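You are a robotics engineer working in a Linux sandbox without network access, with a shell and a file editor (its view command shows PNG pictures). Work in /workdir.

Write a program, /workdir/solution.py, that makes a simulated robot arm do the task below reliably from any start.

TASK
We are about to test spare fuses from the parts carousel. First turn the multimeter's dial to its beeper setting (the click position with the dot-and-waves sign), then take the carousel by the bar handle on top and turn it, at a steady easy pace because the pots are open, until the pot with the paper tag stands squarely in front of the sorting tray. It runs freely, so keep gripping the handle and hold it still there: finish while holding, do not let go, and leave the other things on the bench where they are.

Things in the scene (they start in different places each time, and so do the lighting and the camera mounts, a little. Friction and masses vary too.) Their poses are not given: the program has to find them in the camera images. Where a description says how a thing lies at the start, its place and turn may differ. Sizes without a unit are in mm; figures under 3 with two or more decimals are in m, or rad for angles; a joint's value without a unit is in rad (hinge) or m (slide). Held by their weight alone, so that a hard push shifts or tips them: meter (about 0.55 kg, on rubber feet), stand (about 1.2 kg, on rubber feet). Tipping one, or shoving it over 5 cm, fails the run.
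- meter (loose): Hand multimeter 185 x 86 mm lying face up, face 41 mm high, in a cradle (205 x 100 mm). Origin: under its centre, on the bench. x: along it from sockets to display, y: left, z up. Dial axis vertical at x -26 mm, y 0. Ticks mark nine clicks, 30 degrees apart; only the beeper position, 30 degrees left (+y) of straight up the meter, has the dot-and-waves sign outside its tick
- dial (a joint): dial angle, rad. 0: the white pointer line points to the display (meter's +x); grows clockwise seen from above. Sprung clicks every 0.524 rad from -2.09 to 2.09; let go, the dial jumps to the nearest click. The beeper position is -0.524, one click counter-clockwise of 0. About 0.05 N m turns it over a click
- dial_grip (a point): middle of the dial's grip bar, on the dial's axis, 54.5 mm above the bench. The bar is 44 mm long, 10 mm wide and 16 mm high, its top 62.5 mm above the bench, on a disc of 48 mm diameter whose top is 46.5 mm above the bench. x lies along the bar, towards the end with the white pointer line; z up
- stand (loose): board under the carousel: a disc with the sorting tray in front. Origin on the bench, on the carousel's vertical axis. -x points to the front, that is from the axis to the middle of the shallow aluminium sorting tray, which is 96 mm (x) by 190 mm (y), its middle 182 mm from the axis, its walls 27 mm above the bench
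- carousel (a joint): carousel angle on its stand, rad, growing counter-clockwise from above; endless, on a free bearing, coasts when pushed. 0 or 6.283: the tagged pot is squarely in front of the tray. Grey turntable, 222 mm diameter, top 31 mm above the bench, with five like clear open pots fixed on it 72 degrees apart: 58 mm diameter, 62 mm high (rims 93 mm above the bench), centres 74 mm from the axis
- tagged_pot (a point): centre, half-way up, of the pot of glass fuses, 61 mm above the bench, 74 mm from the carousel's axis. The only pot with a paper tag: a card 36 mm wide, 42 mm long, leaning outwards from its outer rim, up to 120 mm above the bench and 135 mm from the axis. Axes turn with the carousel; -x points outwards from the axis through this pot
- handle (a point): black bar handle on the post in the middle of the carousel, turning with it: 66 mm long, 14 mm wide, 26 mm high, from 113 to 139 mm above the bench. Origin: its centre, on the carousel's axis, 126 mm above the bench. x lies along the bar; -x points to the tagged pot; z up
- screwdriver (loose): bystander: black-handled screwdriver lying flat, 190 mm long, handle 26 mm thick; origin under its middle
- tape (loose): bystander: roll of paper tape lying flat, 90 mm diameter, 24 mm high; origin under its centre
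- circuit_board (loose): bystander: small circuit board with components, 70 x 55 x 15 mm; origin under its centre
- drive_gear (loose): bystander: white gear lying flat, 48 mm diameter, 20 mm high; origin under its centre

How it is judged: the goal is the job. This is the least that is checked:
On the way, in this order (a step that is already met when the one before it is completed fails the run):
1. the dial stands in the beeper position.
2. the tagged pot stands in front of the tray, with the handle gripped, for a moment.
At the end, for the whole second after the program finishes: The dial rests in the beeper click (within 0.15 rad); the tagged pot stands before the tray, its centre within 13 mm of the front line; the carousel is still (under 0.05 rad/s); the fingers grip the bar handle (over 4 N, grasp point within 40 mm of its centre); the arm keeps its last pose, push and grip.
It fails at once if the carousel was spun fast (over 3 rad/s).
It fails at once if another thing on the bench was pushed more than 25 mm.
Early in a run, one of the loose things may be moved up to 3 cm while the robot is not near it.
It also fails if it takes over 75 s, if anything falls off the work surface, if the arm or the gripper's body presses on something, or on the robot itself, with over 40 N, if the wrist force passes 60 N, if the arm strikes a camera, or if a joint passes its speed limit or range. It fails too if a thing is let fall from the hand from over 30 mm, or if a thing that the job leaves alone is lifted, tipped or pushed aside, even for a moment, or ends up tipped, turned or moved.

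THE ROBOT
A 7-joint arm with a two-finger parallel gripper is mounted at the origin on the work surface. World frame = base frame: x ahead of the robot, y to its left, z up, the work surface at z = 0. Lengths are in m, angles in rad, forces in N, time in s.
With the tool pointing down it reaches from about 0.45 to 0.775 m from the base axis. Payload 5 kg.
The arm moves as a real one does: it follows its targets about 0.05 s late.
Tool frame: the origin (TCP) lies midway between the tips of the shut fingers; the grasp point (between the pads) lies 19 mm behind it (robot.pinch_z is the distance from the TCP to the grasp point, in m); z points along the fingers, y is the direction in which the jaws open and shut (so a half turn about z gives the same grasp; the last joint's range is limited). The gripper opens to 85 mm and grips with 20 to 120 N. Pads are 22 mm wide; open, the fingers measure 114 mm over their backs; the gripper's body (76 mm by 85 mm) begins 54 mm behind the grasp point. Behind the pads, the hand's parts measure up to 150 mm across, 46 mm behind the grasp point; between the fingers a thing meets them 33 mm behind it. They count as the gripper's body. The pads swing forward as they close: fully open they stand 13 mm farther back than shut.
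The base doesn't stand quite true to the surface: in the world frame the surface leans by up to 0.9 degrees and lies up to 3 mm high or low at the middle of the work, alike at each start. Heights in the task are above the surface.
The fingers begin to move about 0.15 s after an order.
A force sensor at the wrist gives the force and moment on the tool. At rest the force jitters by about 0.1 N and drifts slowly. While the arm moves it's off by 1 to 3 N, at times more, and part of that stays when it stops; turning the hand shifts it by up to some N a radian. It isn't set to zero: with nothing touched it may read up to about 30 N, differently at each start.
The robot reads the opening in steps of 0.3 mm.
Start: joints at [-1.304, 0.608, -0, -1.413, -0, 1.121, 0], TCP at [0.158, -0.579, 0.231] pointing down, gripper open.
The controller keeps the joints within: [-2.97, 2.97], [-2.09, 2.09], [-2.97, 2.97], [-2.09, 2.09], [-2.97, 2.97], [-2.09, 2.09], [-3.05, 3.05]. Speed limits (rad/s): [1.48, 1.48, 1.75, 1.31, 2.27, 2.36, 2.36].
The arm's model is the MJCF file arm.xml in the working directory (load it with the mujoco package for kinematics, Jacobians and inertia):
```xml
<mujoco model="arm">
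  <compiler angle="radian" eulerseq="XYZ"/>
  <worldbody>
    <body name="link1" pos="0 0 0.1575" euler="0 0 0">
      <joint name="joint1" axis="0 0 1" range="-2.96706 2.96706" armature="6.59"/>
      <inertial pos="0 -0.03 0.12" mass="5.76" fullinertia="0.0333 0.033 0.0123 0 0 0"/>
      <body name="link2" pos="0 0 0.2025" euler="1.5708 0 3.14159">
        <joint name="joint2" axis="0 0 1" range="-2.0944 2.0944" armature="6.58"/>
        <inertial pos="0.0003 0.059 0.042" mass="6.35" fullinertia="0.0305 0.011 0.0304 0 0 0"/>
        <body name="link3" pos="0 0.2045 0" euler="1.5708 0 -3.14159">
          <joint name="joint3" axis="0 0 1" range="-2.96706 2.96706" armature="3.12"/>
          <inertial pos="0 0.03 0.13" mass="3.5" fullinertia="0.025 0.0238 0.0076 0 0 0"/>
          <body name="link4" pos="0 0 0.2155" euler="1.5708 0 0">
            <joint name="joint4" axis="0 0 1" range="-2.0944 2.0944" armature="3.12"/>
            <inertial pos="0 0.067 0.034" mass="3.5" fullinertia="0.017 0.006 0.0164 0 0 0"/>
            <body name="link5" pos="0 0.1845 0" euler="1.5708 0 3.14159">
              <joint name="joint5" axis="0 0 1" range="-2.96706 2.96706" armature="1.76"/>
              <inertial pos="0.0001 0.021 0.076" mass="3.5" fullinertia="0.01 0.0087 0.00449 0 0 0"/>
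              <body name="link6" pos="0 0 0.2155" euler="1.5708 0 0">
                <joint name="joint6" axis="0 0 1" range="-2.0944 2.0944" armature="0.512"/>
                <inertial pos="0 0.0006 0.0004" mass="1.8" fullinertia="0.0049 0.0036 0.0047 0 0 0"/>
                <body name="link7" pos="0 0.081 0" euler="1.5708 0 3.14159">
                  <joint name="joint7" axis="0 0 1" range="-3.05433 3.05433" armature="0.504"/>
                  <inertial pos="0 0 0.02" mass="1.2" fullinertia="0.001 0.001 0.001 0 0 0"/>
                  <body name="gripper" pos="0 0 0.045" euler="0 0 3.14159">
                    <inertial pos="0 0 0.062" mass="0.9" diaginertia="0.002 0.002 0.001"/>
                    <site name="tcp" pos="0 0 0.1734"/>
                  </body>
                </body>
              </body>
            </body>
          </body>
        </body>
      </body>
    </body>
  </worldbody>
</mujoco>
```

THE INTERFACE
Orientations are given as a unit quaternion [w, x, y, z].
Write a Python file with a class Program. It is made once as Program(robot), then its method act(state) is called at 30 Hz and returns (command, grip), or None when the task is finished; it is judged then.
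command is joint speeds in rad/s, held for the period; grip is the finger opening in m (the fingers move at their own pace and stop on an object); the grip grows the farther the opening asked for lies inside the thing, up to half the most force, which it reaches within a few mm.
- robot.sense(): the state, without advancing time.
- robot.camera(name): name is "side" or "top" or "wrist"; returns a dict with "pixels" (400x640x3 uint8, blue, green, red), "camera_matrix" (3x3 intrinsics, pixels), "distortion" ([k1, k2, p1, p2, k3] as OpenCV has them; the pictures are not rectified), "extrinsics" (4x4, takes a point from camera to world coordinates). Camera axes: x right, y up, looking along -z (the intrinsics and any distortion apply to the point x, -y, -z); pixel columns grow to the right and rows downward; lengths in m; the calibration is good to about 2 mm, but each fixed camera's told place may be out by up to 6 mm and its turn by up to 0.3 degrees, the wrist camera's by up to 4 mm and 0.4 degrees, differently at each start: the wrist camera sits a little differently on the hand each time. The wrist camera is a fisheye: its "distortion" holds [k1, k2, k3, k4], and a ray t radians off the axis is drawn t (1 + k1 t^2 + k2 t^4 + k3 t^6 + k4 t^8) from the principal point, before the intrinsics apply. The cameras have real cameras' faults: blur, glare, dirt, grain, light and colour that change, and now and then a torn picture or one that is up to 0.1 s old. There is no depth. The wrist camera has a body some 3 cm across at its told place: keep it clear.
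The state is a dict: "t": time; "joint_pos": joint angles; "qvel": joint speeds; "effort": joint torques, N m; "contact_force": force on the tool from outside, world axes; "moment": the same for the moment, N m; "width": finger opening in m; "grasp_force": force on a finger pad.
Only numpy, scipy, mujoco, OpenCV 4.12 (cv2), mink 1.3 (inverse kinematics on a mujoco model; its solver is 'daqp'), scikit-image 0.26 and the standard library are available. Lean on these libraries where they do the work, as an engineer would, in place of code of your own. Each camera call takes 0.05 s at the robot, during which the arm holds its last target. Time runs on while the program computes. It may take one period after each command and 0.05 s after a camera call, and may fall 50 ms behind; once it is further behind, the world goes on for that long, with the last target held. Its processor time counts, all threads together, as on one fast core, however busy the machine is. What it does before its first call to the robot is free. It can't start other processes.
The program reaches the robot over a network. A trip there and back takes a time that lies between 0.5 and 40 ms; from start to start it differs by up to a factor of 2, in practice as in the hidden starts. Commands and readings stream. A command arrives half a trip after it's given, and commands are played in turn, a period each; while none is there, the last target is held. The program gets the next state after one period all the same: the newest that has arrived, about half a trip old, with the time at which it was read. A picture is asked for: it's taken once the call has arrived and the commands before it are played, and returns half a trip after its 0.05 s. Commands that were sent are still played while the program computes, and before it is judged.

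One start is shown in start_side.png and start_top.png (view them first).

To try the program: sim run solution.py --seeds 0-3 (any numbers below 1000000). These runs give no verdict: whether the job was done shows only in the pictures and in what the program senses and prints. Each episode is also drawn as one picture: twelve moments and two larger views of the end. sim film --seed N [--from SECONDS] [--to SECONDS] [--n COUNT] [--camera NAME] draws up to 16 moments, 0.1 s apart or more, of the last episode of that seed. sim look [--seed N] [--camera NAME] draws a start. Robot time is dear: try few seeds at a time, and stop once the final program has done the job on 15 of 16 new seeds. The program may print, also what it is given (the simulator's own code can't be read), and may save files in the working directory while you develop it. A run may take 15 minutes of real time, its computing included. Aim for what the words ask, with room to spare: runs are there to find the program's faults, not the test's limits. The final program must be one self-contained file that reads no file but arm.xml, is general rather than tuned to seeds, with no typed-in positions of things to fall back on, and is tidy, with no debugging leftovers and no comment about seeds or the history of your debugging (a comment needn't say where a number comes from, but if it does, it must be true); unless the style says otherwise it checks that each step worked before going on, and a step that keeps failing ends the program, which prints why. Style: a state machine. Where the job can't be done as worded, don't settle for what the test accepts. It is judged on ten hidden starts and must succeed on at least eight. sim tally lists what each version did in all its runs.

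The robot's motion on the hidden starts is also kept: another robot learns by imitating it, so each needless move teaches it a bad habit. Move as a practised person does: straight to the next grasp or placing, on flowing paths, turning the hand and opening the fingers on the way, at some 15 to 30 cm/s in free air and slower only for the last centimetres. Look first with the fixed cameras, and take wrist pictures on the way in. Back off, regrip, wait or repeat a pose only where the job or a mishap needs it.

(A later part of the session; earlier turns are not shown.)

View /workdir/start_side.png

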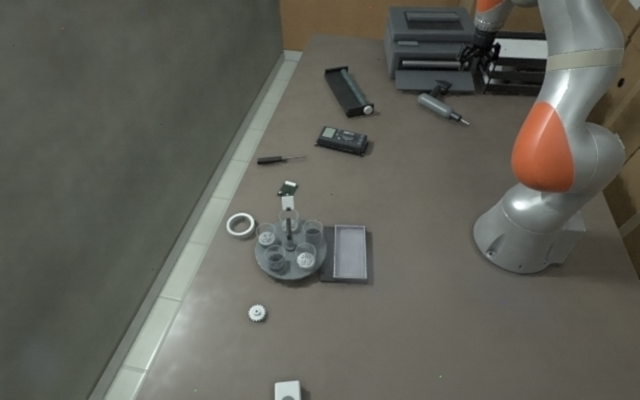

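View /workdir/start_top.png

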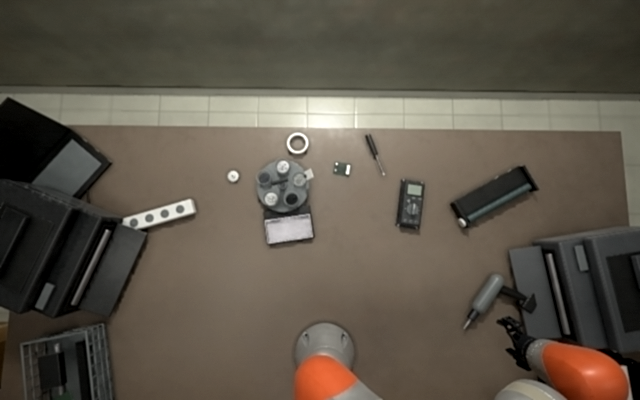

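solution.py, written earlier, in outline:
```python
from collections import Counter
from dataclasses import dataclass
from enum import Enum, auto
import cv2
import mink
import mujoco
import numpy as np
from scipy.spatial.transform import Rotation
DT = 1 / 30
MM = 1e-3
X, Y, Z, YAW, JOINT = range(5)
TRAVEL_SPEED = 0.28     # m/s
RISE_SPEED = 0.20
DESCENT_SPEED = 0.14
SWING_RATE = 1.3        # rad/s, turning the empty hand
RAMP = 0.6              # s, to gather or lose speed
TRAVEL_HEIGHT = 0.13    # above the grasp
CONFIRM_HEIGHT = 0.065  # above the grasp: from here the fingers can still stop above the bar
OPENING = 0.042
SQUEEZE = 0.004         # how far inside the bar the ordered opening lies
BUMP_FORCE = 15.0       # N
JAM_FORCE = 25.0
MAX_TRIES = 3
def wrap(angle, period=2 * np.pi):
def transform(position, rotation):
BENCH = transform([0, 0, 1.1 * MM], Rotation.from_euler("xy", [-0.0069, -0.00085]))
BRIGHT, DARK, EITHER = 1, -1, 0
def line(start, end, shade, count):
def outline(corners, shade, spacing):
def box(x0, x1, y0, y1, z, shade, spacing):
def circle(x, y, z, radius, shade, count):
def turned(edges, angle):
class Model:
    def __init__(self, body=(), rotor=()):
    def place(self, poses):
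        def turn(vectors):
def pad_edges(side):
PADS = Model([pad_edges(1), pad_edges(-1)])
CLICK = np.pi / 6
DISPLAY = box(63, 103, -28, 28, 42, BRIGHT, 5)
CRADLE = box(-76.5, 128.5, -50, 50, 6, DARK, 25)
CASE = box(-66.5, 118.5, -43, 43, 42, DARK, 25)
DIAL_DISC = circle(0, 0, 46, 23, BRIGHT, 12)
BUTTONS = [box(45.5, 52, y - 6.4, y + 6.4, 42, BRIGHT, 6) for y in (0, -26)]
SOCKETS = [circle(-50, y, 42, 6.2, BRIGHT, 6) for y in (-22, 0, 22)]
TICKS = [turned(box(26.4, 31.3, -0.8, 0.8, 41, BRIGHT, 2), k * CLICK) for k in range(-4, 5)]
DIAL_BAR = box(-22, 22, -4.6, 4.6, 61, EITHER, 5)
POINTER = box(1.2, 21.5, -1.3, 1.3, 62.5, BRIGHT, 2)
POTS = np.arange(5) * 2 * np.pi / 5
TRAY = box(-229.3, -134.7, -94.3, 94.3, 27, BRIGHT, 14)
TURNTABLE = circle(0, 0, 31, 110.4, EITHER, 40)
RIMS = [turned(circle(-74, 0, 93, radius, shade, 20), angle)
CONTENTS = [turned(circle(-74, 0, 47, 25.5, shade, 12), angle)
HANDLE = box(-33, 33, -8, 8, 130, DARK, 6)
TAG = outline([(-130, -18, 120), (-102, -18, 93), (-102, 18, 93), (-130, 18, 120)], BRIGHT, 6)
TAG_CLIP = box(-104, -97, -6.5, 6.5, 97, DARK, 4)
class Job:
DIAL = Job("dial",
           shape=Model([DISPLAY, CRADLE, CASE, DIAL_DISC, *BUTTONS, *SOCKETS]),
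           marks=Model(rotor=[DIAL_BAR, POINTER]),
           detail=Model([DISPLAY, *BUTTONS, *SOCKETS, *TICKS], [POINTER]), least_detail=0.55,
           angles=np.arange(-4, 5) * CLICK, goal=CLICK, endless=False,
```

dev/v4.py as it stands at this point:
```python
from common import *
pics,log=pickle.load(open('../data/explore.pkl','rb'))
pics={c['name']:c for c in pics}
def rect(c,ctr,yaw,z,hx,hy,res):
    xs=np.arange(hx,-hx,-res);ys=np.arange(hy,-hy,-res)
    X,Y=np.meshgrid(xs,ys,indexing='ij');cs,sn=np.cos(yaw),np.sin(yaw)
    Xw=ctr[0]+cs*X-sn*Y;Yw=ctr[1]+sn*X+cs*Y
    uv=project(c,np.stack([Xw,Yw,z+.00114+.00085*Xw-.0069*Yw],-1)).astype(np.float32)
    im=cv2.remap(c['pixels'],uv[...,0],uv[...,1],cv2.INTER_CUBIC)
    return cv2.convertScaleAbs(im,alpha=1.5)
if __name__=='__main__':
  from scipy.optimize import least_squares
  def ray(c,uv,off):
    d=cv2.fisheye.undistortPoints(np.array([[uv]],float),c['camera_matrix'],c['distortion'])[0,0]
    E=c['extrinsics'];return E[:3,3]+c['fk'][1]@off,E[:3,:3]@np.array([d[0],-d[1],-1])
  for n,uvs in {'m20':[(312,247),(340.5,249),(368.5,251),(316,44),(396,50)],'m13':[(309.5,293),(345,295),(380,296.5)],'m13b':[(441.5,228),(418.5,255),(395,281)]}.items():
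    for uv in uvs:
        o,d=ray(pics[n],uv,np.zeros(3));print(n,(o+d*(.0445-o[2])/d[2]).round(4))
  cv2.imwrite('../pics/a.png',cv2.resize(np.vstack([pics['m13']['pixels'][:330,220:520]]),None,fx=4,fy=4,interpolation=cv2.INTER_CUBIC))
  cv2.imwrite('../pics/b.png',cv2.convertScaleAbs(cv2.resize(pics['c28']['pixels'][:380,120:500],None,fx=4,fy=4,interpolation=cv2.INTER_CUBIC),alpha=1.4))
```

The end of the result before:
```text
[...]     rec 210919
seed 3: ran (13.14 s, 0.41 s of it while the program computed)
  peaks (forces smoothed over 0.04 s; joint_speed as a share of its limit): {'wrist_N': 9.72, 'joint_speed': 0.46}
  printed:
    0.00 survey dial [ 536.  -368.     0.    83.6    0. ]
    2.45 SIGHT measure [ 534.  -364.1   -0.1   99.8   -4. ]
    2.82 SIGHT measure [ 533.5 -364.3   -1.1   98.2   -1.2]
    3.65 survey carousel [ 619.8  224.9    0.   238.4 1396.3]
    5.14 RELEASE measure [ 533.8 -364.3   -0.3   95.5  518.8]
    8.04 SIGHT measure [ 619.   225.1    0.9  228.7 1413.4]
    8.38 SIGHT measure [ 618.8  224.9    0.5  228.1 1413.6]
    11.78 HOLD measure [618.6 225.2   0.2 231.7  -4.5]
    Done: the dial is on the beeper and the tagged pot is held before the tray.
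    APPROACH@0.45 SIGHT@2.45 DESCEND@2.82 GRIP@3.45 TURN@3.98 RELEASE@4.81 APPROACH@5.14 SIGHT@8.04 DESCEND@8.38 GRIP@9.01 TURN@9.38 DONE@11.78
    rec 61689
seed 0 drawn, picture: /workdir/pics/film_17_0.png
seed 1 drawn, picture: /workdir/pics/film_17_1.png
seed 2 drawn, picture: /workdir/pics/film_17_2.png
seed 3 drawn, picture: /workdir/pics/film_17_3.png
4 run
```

```bash
cd /workdir; cat > dev/replay.py <<'E'
import sys,os,pickle,glob,time;os.chdir('/workdir');sys.path.insert(0,'.')
from solution import *
import solution as S
np.set_printoptions(precision=1,suppress=True,linewidth=170)
class R:
    def camera(s,n): return s.c
r=R();h=Hand();e=Eyes(r,h)
J={'dial':DIAL,'carousel':CAROUSEL}
def events(names):
  for n in names:
    rec=pickle.load(open(n if '/' in n else f'data/run_{n}.pkl','rb'));e.told_mount,e.mount=rec['mount']
    for ev in rec['ev']:
        if ev[0]=='m': r.c=rec['pics'][ev[1]];yield n,rec,ev,r.c
if __name__=='__main__':
  ims=[];last={}
  m0=Picture.match
  def spy(s,model,poses,slack=0):
      v=m0(s,model,poses,slack);last['p']=s
      if len(v)==1:last['pose']=poses
      return v
  Picture.match=spy
  for n,rec,ev,c in events(sys.argv[1:] or sorted(glob.glob('data/run_*'),key=os.path.getmtime)):
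    j=J[ev[2]];t=time.time();p=e.measure(j,*ev[3:6]);t=time.time()-t;P,pose=last['p'],last['pose']
    m=rotor_match(P,j,pose,2);alt=m[np.abs(wrap(j.angles-pose[4]))>.3].max()
    print(n[-11:],c['state'][:4],j.name[:4],'OK ' if p is not None else 'BAD',pose*1e3,'det %.2f marks %.2f alt %.2f  %dms'%(P.match(j.detail,pose)[0],P.match(j.marks,pose,2)[0],alt,t*1e3))
    im=c['pixels'].copy()
    for M,col in [(j.detail,(0,0,255)),(j.marks,(0,255,0))]:
        for u in P.draw(M,pose)[0]: im[np.clip(round(u[1]),0,399),np.clip(round(u[0]),0,639)]=col
    ims.append(im)
  ims=ims[:12];ims+=[ims[0]*0]*(-len(ims)%3)
  cv2.imwrite('pics/a.png',np.vstack([np.hstack(ims[i:i+3]) for i in range(0,len(ims),3)]))
E
python dev/replay.py 367348 176696 210919 61689
```

View /workdir/pics/a.png

View /workdir/pics/film_17_1.png

```text
367348 APPR dial OK  [ 489.1 -321.5    0.5 -453.3 2236.7] det 0.75 marks 0.56 alt 0.55  29ms
367348 SIGH dial OK  [  489.   -321.4     0.4  -456.4 -1041.3] det 0.70 marks 0.50 alt 0.51  14ms
367348 SIGH dial OK  [  489.   -321.5     0.5  -454.  -1046.3] det 0.69 marks 0.47 alt 0.46  11ms
367348 RELE dial OK  [ 488.6 -321.8    0.1 -455.2  516.5] det 0.93 marks 0.90 alt 0.44  11ms
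367348 APPR caro OK  [  569.2    67.6     0.     43.4 -1204.8] det 0.50 marks 0.61 alt 0.37  25ms
367348 SIGH caro OK  [  568.7    67.4    -2.8    44.4 -1209.2] det 0.40 marks 0.56 alt 0.37  17ms
367348 TURN caro BAD [568.7  66.9   0.8  44.5   4.7] det 0.34 marks 0.46 alt 0.36  16ms
367348 HOLD caro BAD [568.7  67.2   1.3  44.5   4.9] det 0.32 marks 0.48 alt 0.38  16ms
367348 HOLD caro BAD [568.6  67.    0.8  44.5   3.8] det 0.34 marks 0.47 alt 0.37  14ms
367348 APPR caro OK  [568.5  67.5  -3.   16.5  29.2] det 0.45 marks 0.67 alt 0.41  23ms
367348 SIGH caro OK  [568.9  67.    0.1  43.3   6.9] det 0.39 marks 0.59 alt 0.37  16ms
367348 TURN caro BAD [568.4  67.6  -1.   44.1 -22.1] det 0.32 marks 0.44 alt 0.34  15ms
367348 HOLD caro BAD [568.4  67.6  -1.   44.1 -21.9] det 0.32 marks 0.44 alt 0.34  15ms
367348 HOLD caro BAD [568.6  68.1  -0.2  44.1 -23.7] det 0.32 marks 0.46 alt 0.35  20ms
367348 APPR caro OK  [569.   66.8  -1.6  26.2  14.6] det 0.45 marks 0.65 alt 0.38  23ms
367348 SIGH caro OK  [568.9  66.5   0.   44.2   0. ] det 0.40 marks 0.60 alt 0.38  17ms
367348 TURN caro BAD [568.6  66.2   1.1  44.2   0.1] det 0.32 marks 0.47 alt 0.37  15ms
367348 HOLD caro BAD [568.6  66.2   1.1  44.2   0.2] det 0.31 marks 0.45 alt 0.37  17ms
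367348 HOLD caro BAD [568.6  66.1   1.   44.2  -0.1] det 0.31 marks 0.45 alt 0.35  17ms
176696 APPR dial OK  [ 401.8 -287.1   -1.4  -57.4 -511.6] det 0.74 marks 0.76 alt 0.42  20ms
176696 SIGH dial OK  [ 401.8 -287.2   -0.9  -62.9 -511.1] det 0.96 marks 0.91 alt 0.37  12ms
176696 RELE dial OK  [ 402.  -287.2   -0.2  -62.1  519.5] det 0.96 marks 0.90 alt 0.37  11ms
176696 APPR caro OK  [  505.5   168.1     1.1  -138.5 -1496.5] det 0.64 marks 0.82 alt 0.53  21ms
176696 SIGH caro OK  [  505.6   167.9     0.3  -140.  -1496.6] det 0.58 marks 0.81 alt 0.55  19ms
176696 TURN caro OK  [ 505.6  168.2    0.4 -140.     2.1] det 0.51 marks 0.67 alt 0.37  18ms
210919 APPR dial OK  [ 383.6 -325.1   -0.5 -354.     1.1] det 0.93 marks 0.92 alt 0.44  22ms
210919 SIGH dial OK  [ 383.4 -325.    -1.1 -361.     5.6] det 0.96 marks 0.94 alt 0.41  11ms
210919 RELE dial OK  [ 383.8 -325.1   -0.  -361.   527.5] det 0.95 marks 0.88 alt 0.38  10ms
210919 APPR caro OK  [  536.5   137.9    -0.7  -487.  -1645.7] det 0.63 marks 0.74 alt 0.49  25ms
210919 SIGH caro OK  [  536.2   137.5    -0.9  -487.1 -1645.3] det 0.64 marks 0.72 alt 0.47  16ms
210919 HOLD caro OK  [ 536.5  138.2    0.3 -487.2    2. ] det 0.54 marks 0.64 alt 0.33  17ms
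61689 APPR dial OK  [ 534.  -364.1   -0.1   99.8   -4. ] det 0.94 marks 0.91 alt 0.39  21ms
61689 SIGH dial OK  [ 533.5 -364.3   -1.1   98.2   -1.2] det 0.96 marks 0.92 alt 0.38  12ms
61689 RELE dial OK  [ 533.8 -364.3   -0.3   95.5  518.8] det 0.96 marks 0.92 alt 0.38  12ms
61689 APPR caro OK  [ 619.   225.1    0.9  228.7 1413.4] det 0.60 marks 0.83 alt 0.42  28ms
61689 SIGH caro OK  [ 618.8  224.9    0.5  228.1 1413.6] det 0.58 marks 0.79 alt 0.41  20ms
61689 TURN caro OK  [618.6 225.2   0.2 231.7  -4.5] det 0.47 marks 0.47 alt 0.41  19ms
```

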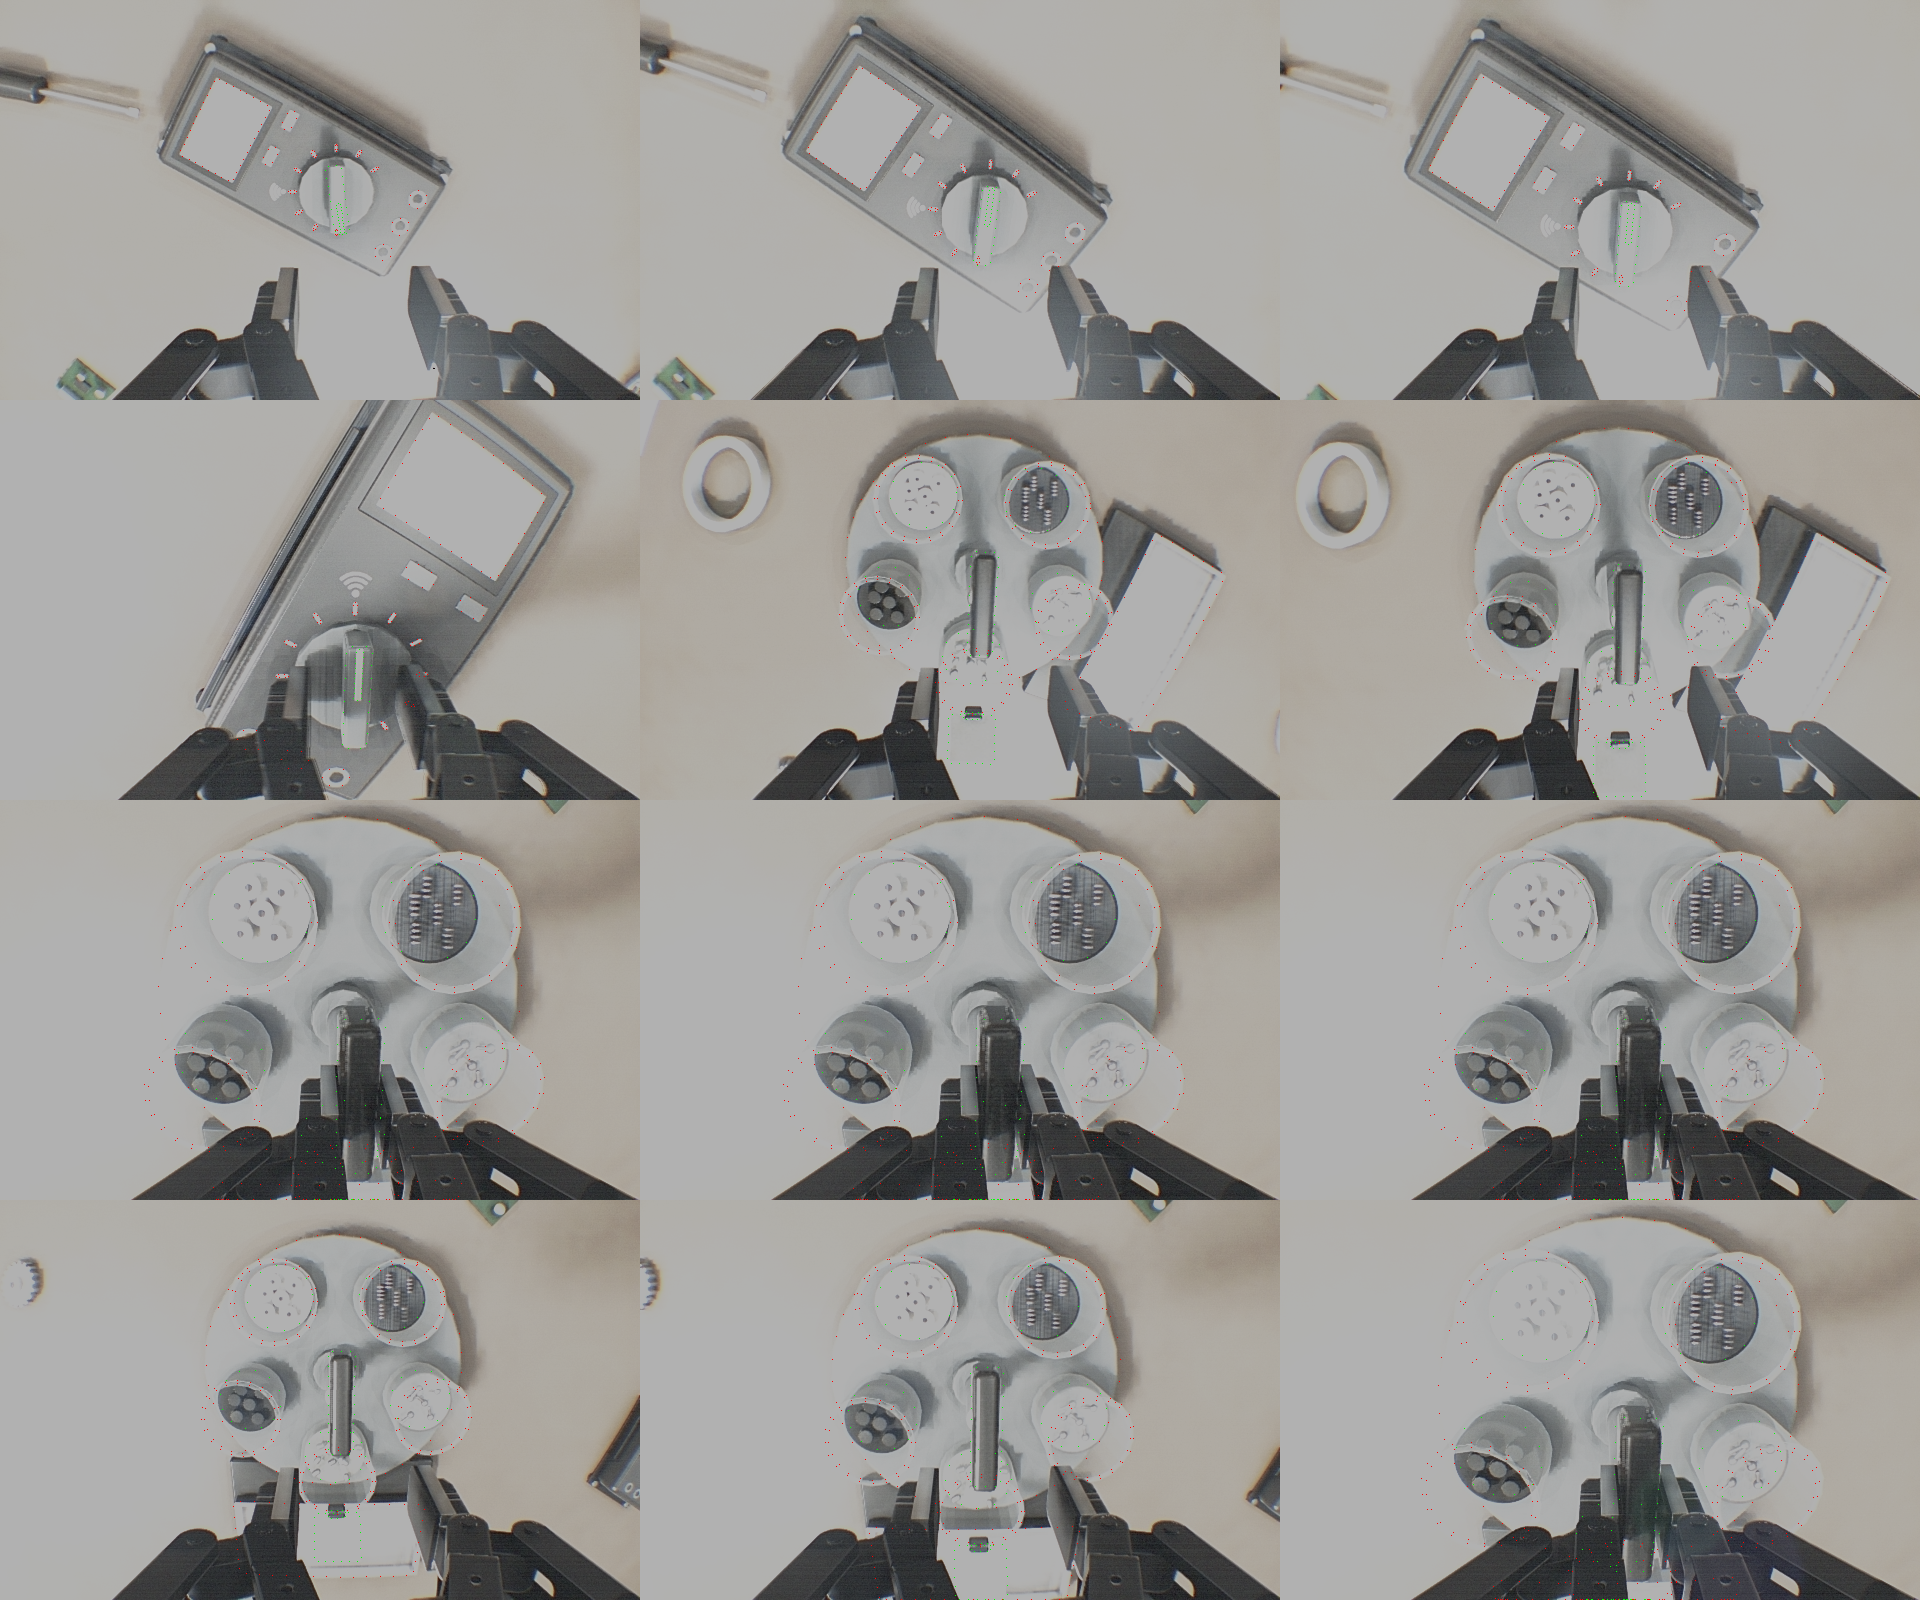

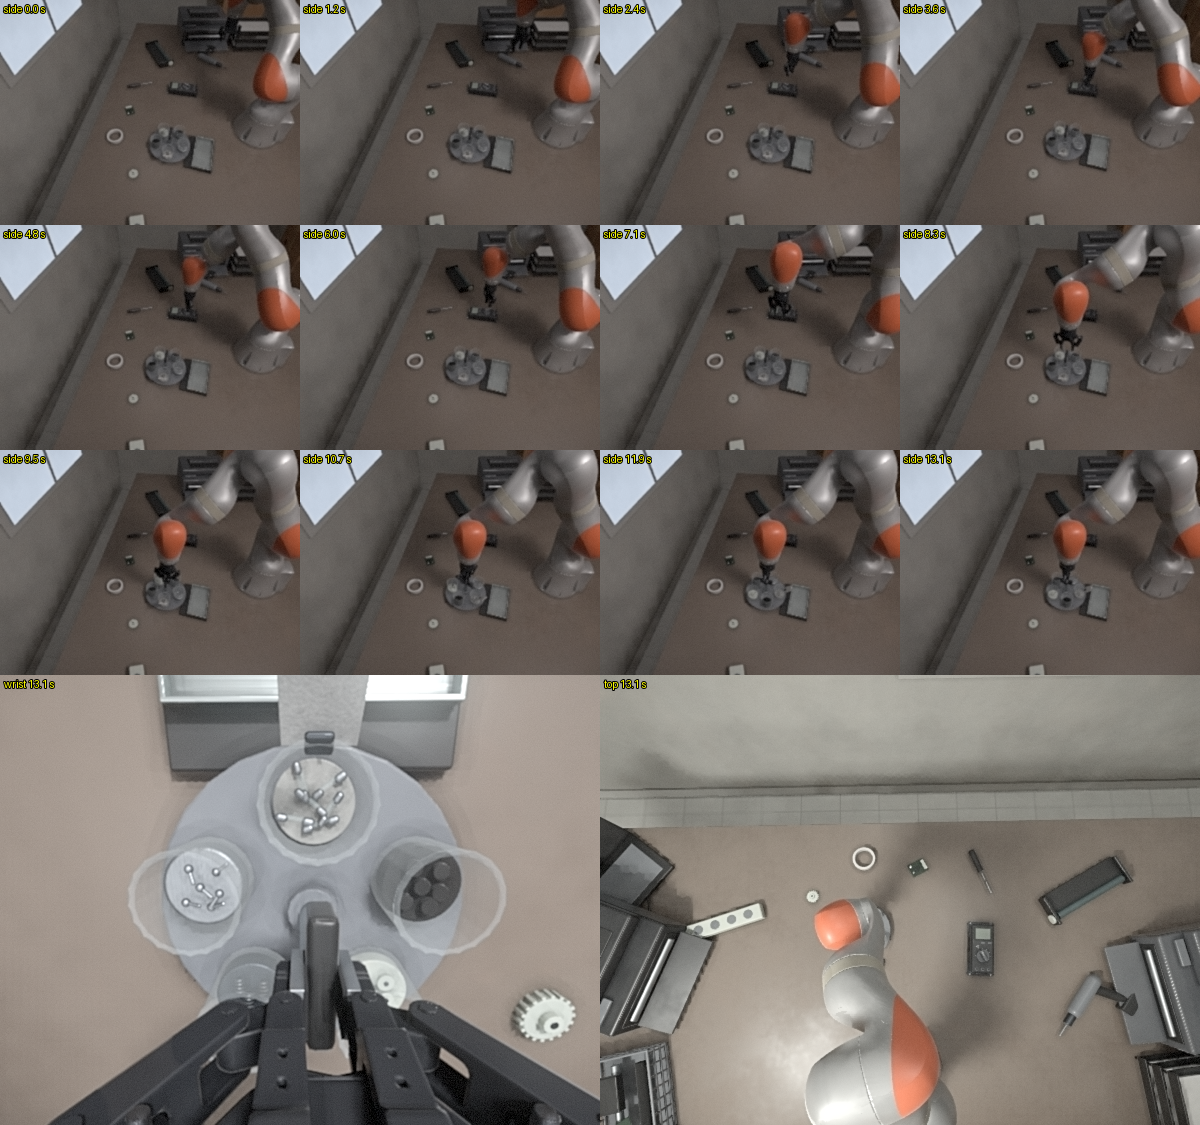

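```bash
cd /workdir; cat > dev/plot.py <<'E'
from replay import *
def panel(t,ys,lo,hi,label,L,W=950,H=170):
    im=np.full((H,W,3),255,np.uint8);T=t[-1]
    for a,b in zip(L,L[1:]):
        if a['state']!=b['state']: x=int(b['t']/T*W);cv2.line(im,(x,0),(x,H),(210,210,210));cv2.putText(im,b['state'][:3],(x,H-4),0,.3,(0,0,0))
    y0=int(H*hi/(hi-lo));cv2.line(im,(0,y0),(W,y0),(200,200,200))
    for y,c in zip(np.atleast_2d(ys),[(0,0,255),(0,150,0),(255,0,0),(0,0,0)]):
        cv2.polylines(im,[np.c_[t/T*W,(hi-y)/(hi-lo)*H].astype(np.int32)],False,c,1,cv2.LINE_AA)
    cv2.putText(im,f'{label} [{lo},{hi}]',(4,12),0,.45,(0,0,0));cv2.rectangle(im,(0,0),(W-1,H-1),(0,0,0));return im
cols=[]
for n in sys.argv[1:]:
    L=pickle.load(open(f'data/run_{n}.pkl','rb'))['log'];g=lambda k:np.array([l[k] for l in L]);t=g('t')
    T=np.array([h.tool_frame(q) for q in g('joint_pos')]);p=T[:,:3,3];v=np.diff(p,axis=0,prepend=p[:1])/np.maximum(np.diff(t,prepend=-1),1e-3)[:,None]
    cols.append(np.vstack([panel(t,[np.linalg.norm(v[:,:2],axis=1),v[:,2],np.linalg.norm(v,axis=1)],-.2,.4,'vxy vz v',L),panel(t,g('qvel')[:,[0,2,6]].T,-2,2,'q1 q3 q7 speed',L),panel(t,(g('contact_force')-g('contact_force')[0]).T,-12,12,'F',L),panel(t,(g('moment')-g('moment')[0]).T,-1,1,'M',L),panel(t,[g('width')*1e3,g('grasp_force'),g('cpu')*1e3],0,90,'width grip cpu',L)]))
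cv2.imwrite('pics/b.png',np.vstack([np.hstack(cols[i:i+2]) for i in range(0,len(cols),2)]))
E
python dev/plot.py 367348 176696 210919 61689
cat > dev/null.py <<'E'
from replay import *
last={};m0=Picture.match
def spy(s,model,poses,slack=0):
    v=m0(s,model,poses,slack);last['p']=s
    if len(v)==1:last['pose']=poses
    return v
Picture.match=spy;rng=np.random.default_rng(0);out={'dial':[],'carousel':[]}
for n,rec,ev,c in events(glob.glob('data/run_*')):
    j=J[ev[2]];e.measure(j,*ev[3:6]);true=last['pose']
    for i in range(6):
        a=rng.uniform(0,6.28);d=rng.uniform(.006,.03);e.measure(j,true+[d*np.cos(a),d*np.sin(a),0,0,0],ev[4]);P,p=last['p'],last['pose']
        out[j.name].append((np.linalg.norm((p-true)[:2])*1e3,P.match(j.detail,p)[0],P.match(j.marks,p,2)[0],d*1e3))
for k,o in out.items():
    o=np.array(o);np.set_printoptions(precision=2)
    for lo,hi in [(0,1.5),(1.5,4),(4,99)]:
        s=o[(o[:,0]>=lo)&(o[:,0]<hi)]
        if len(s):print(k,lo,hi,len(s),'det',np.percentile(s[:,1],[0,50,95,100]),'marks',np.percentile(s[:,2],[0,50,95,100]),'start',np.percentile(s[:,3],[0,50,100]))
E
python dev/null.py
```

View /workdir/pics/b.png

```text
dial 0 1.5 4 det [0.72 0.85 0.96 0.96] marks [0.54 0.72 0.91 0.91] start [6.07 6.49 9.9 ]
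dial 4 99 74 det [0.01 0.16 0.24 0.31] marks [0.19 0.43 0.57 0.63] start [ 6.12 18.31 29.78]
carousel 0 1.5 22 det [0.31 0.5  0.64 0.64] marks [0.44 0.67 0.82 0.82] start [ 6.01  7.77 12.92]
carousel 1.5 4 3 det [0.17 0.21 0.26 0.26] marks [0.31 0.41 0.54 0.55] start [10.5  10.69 11.74]
carousel 4 99 119 det [0.07 0.12 0.18 0.29] marks [0.19 0.29 0.4  0.57] start [ 7.73 20.74 29.88]
```

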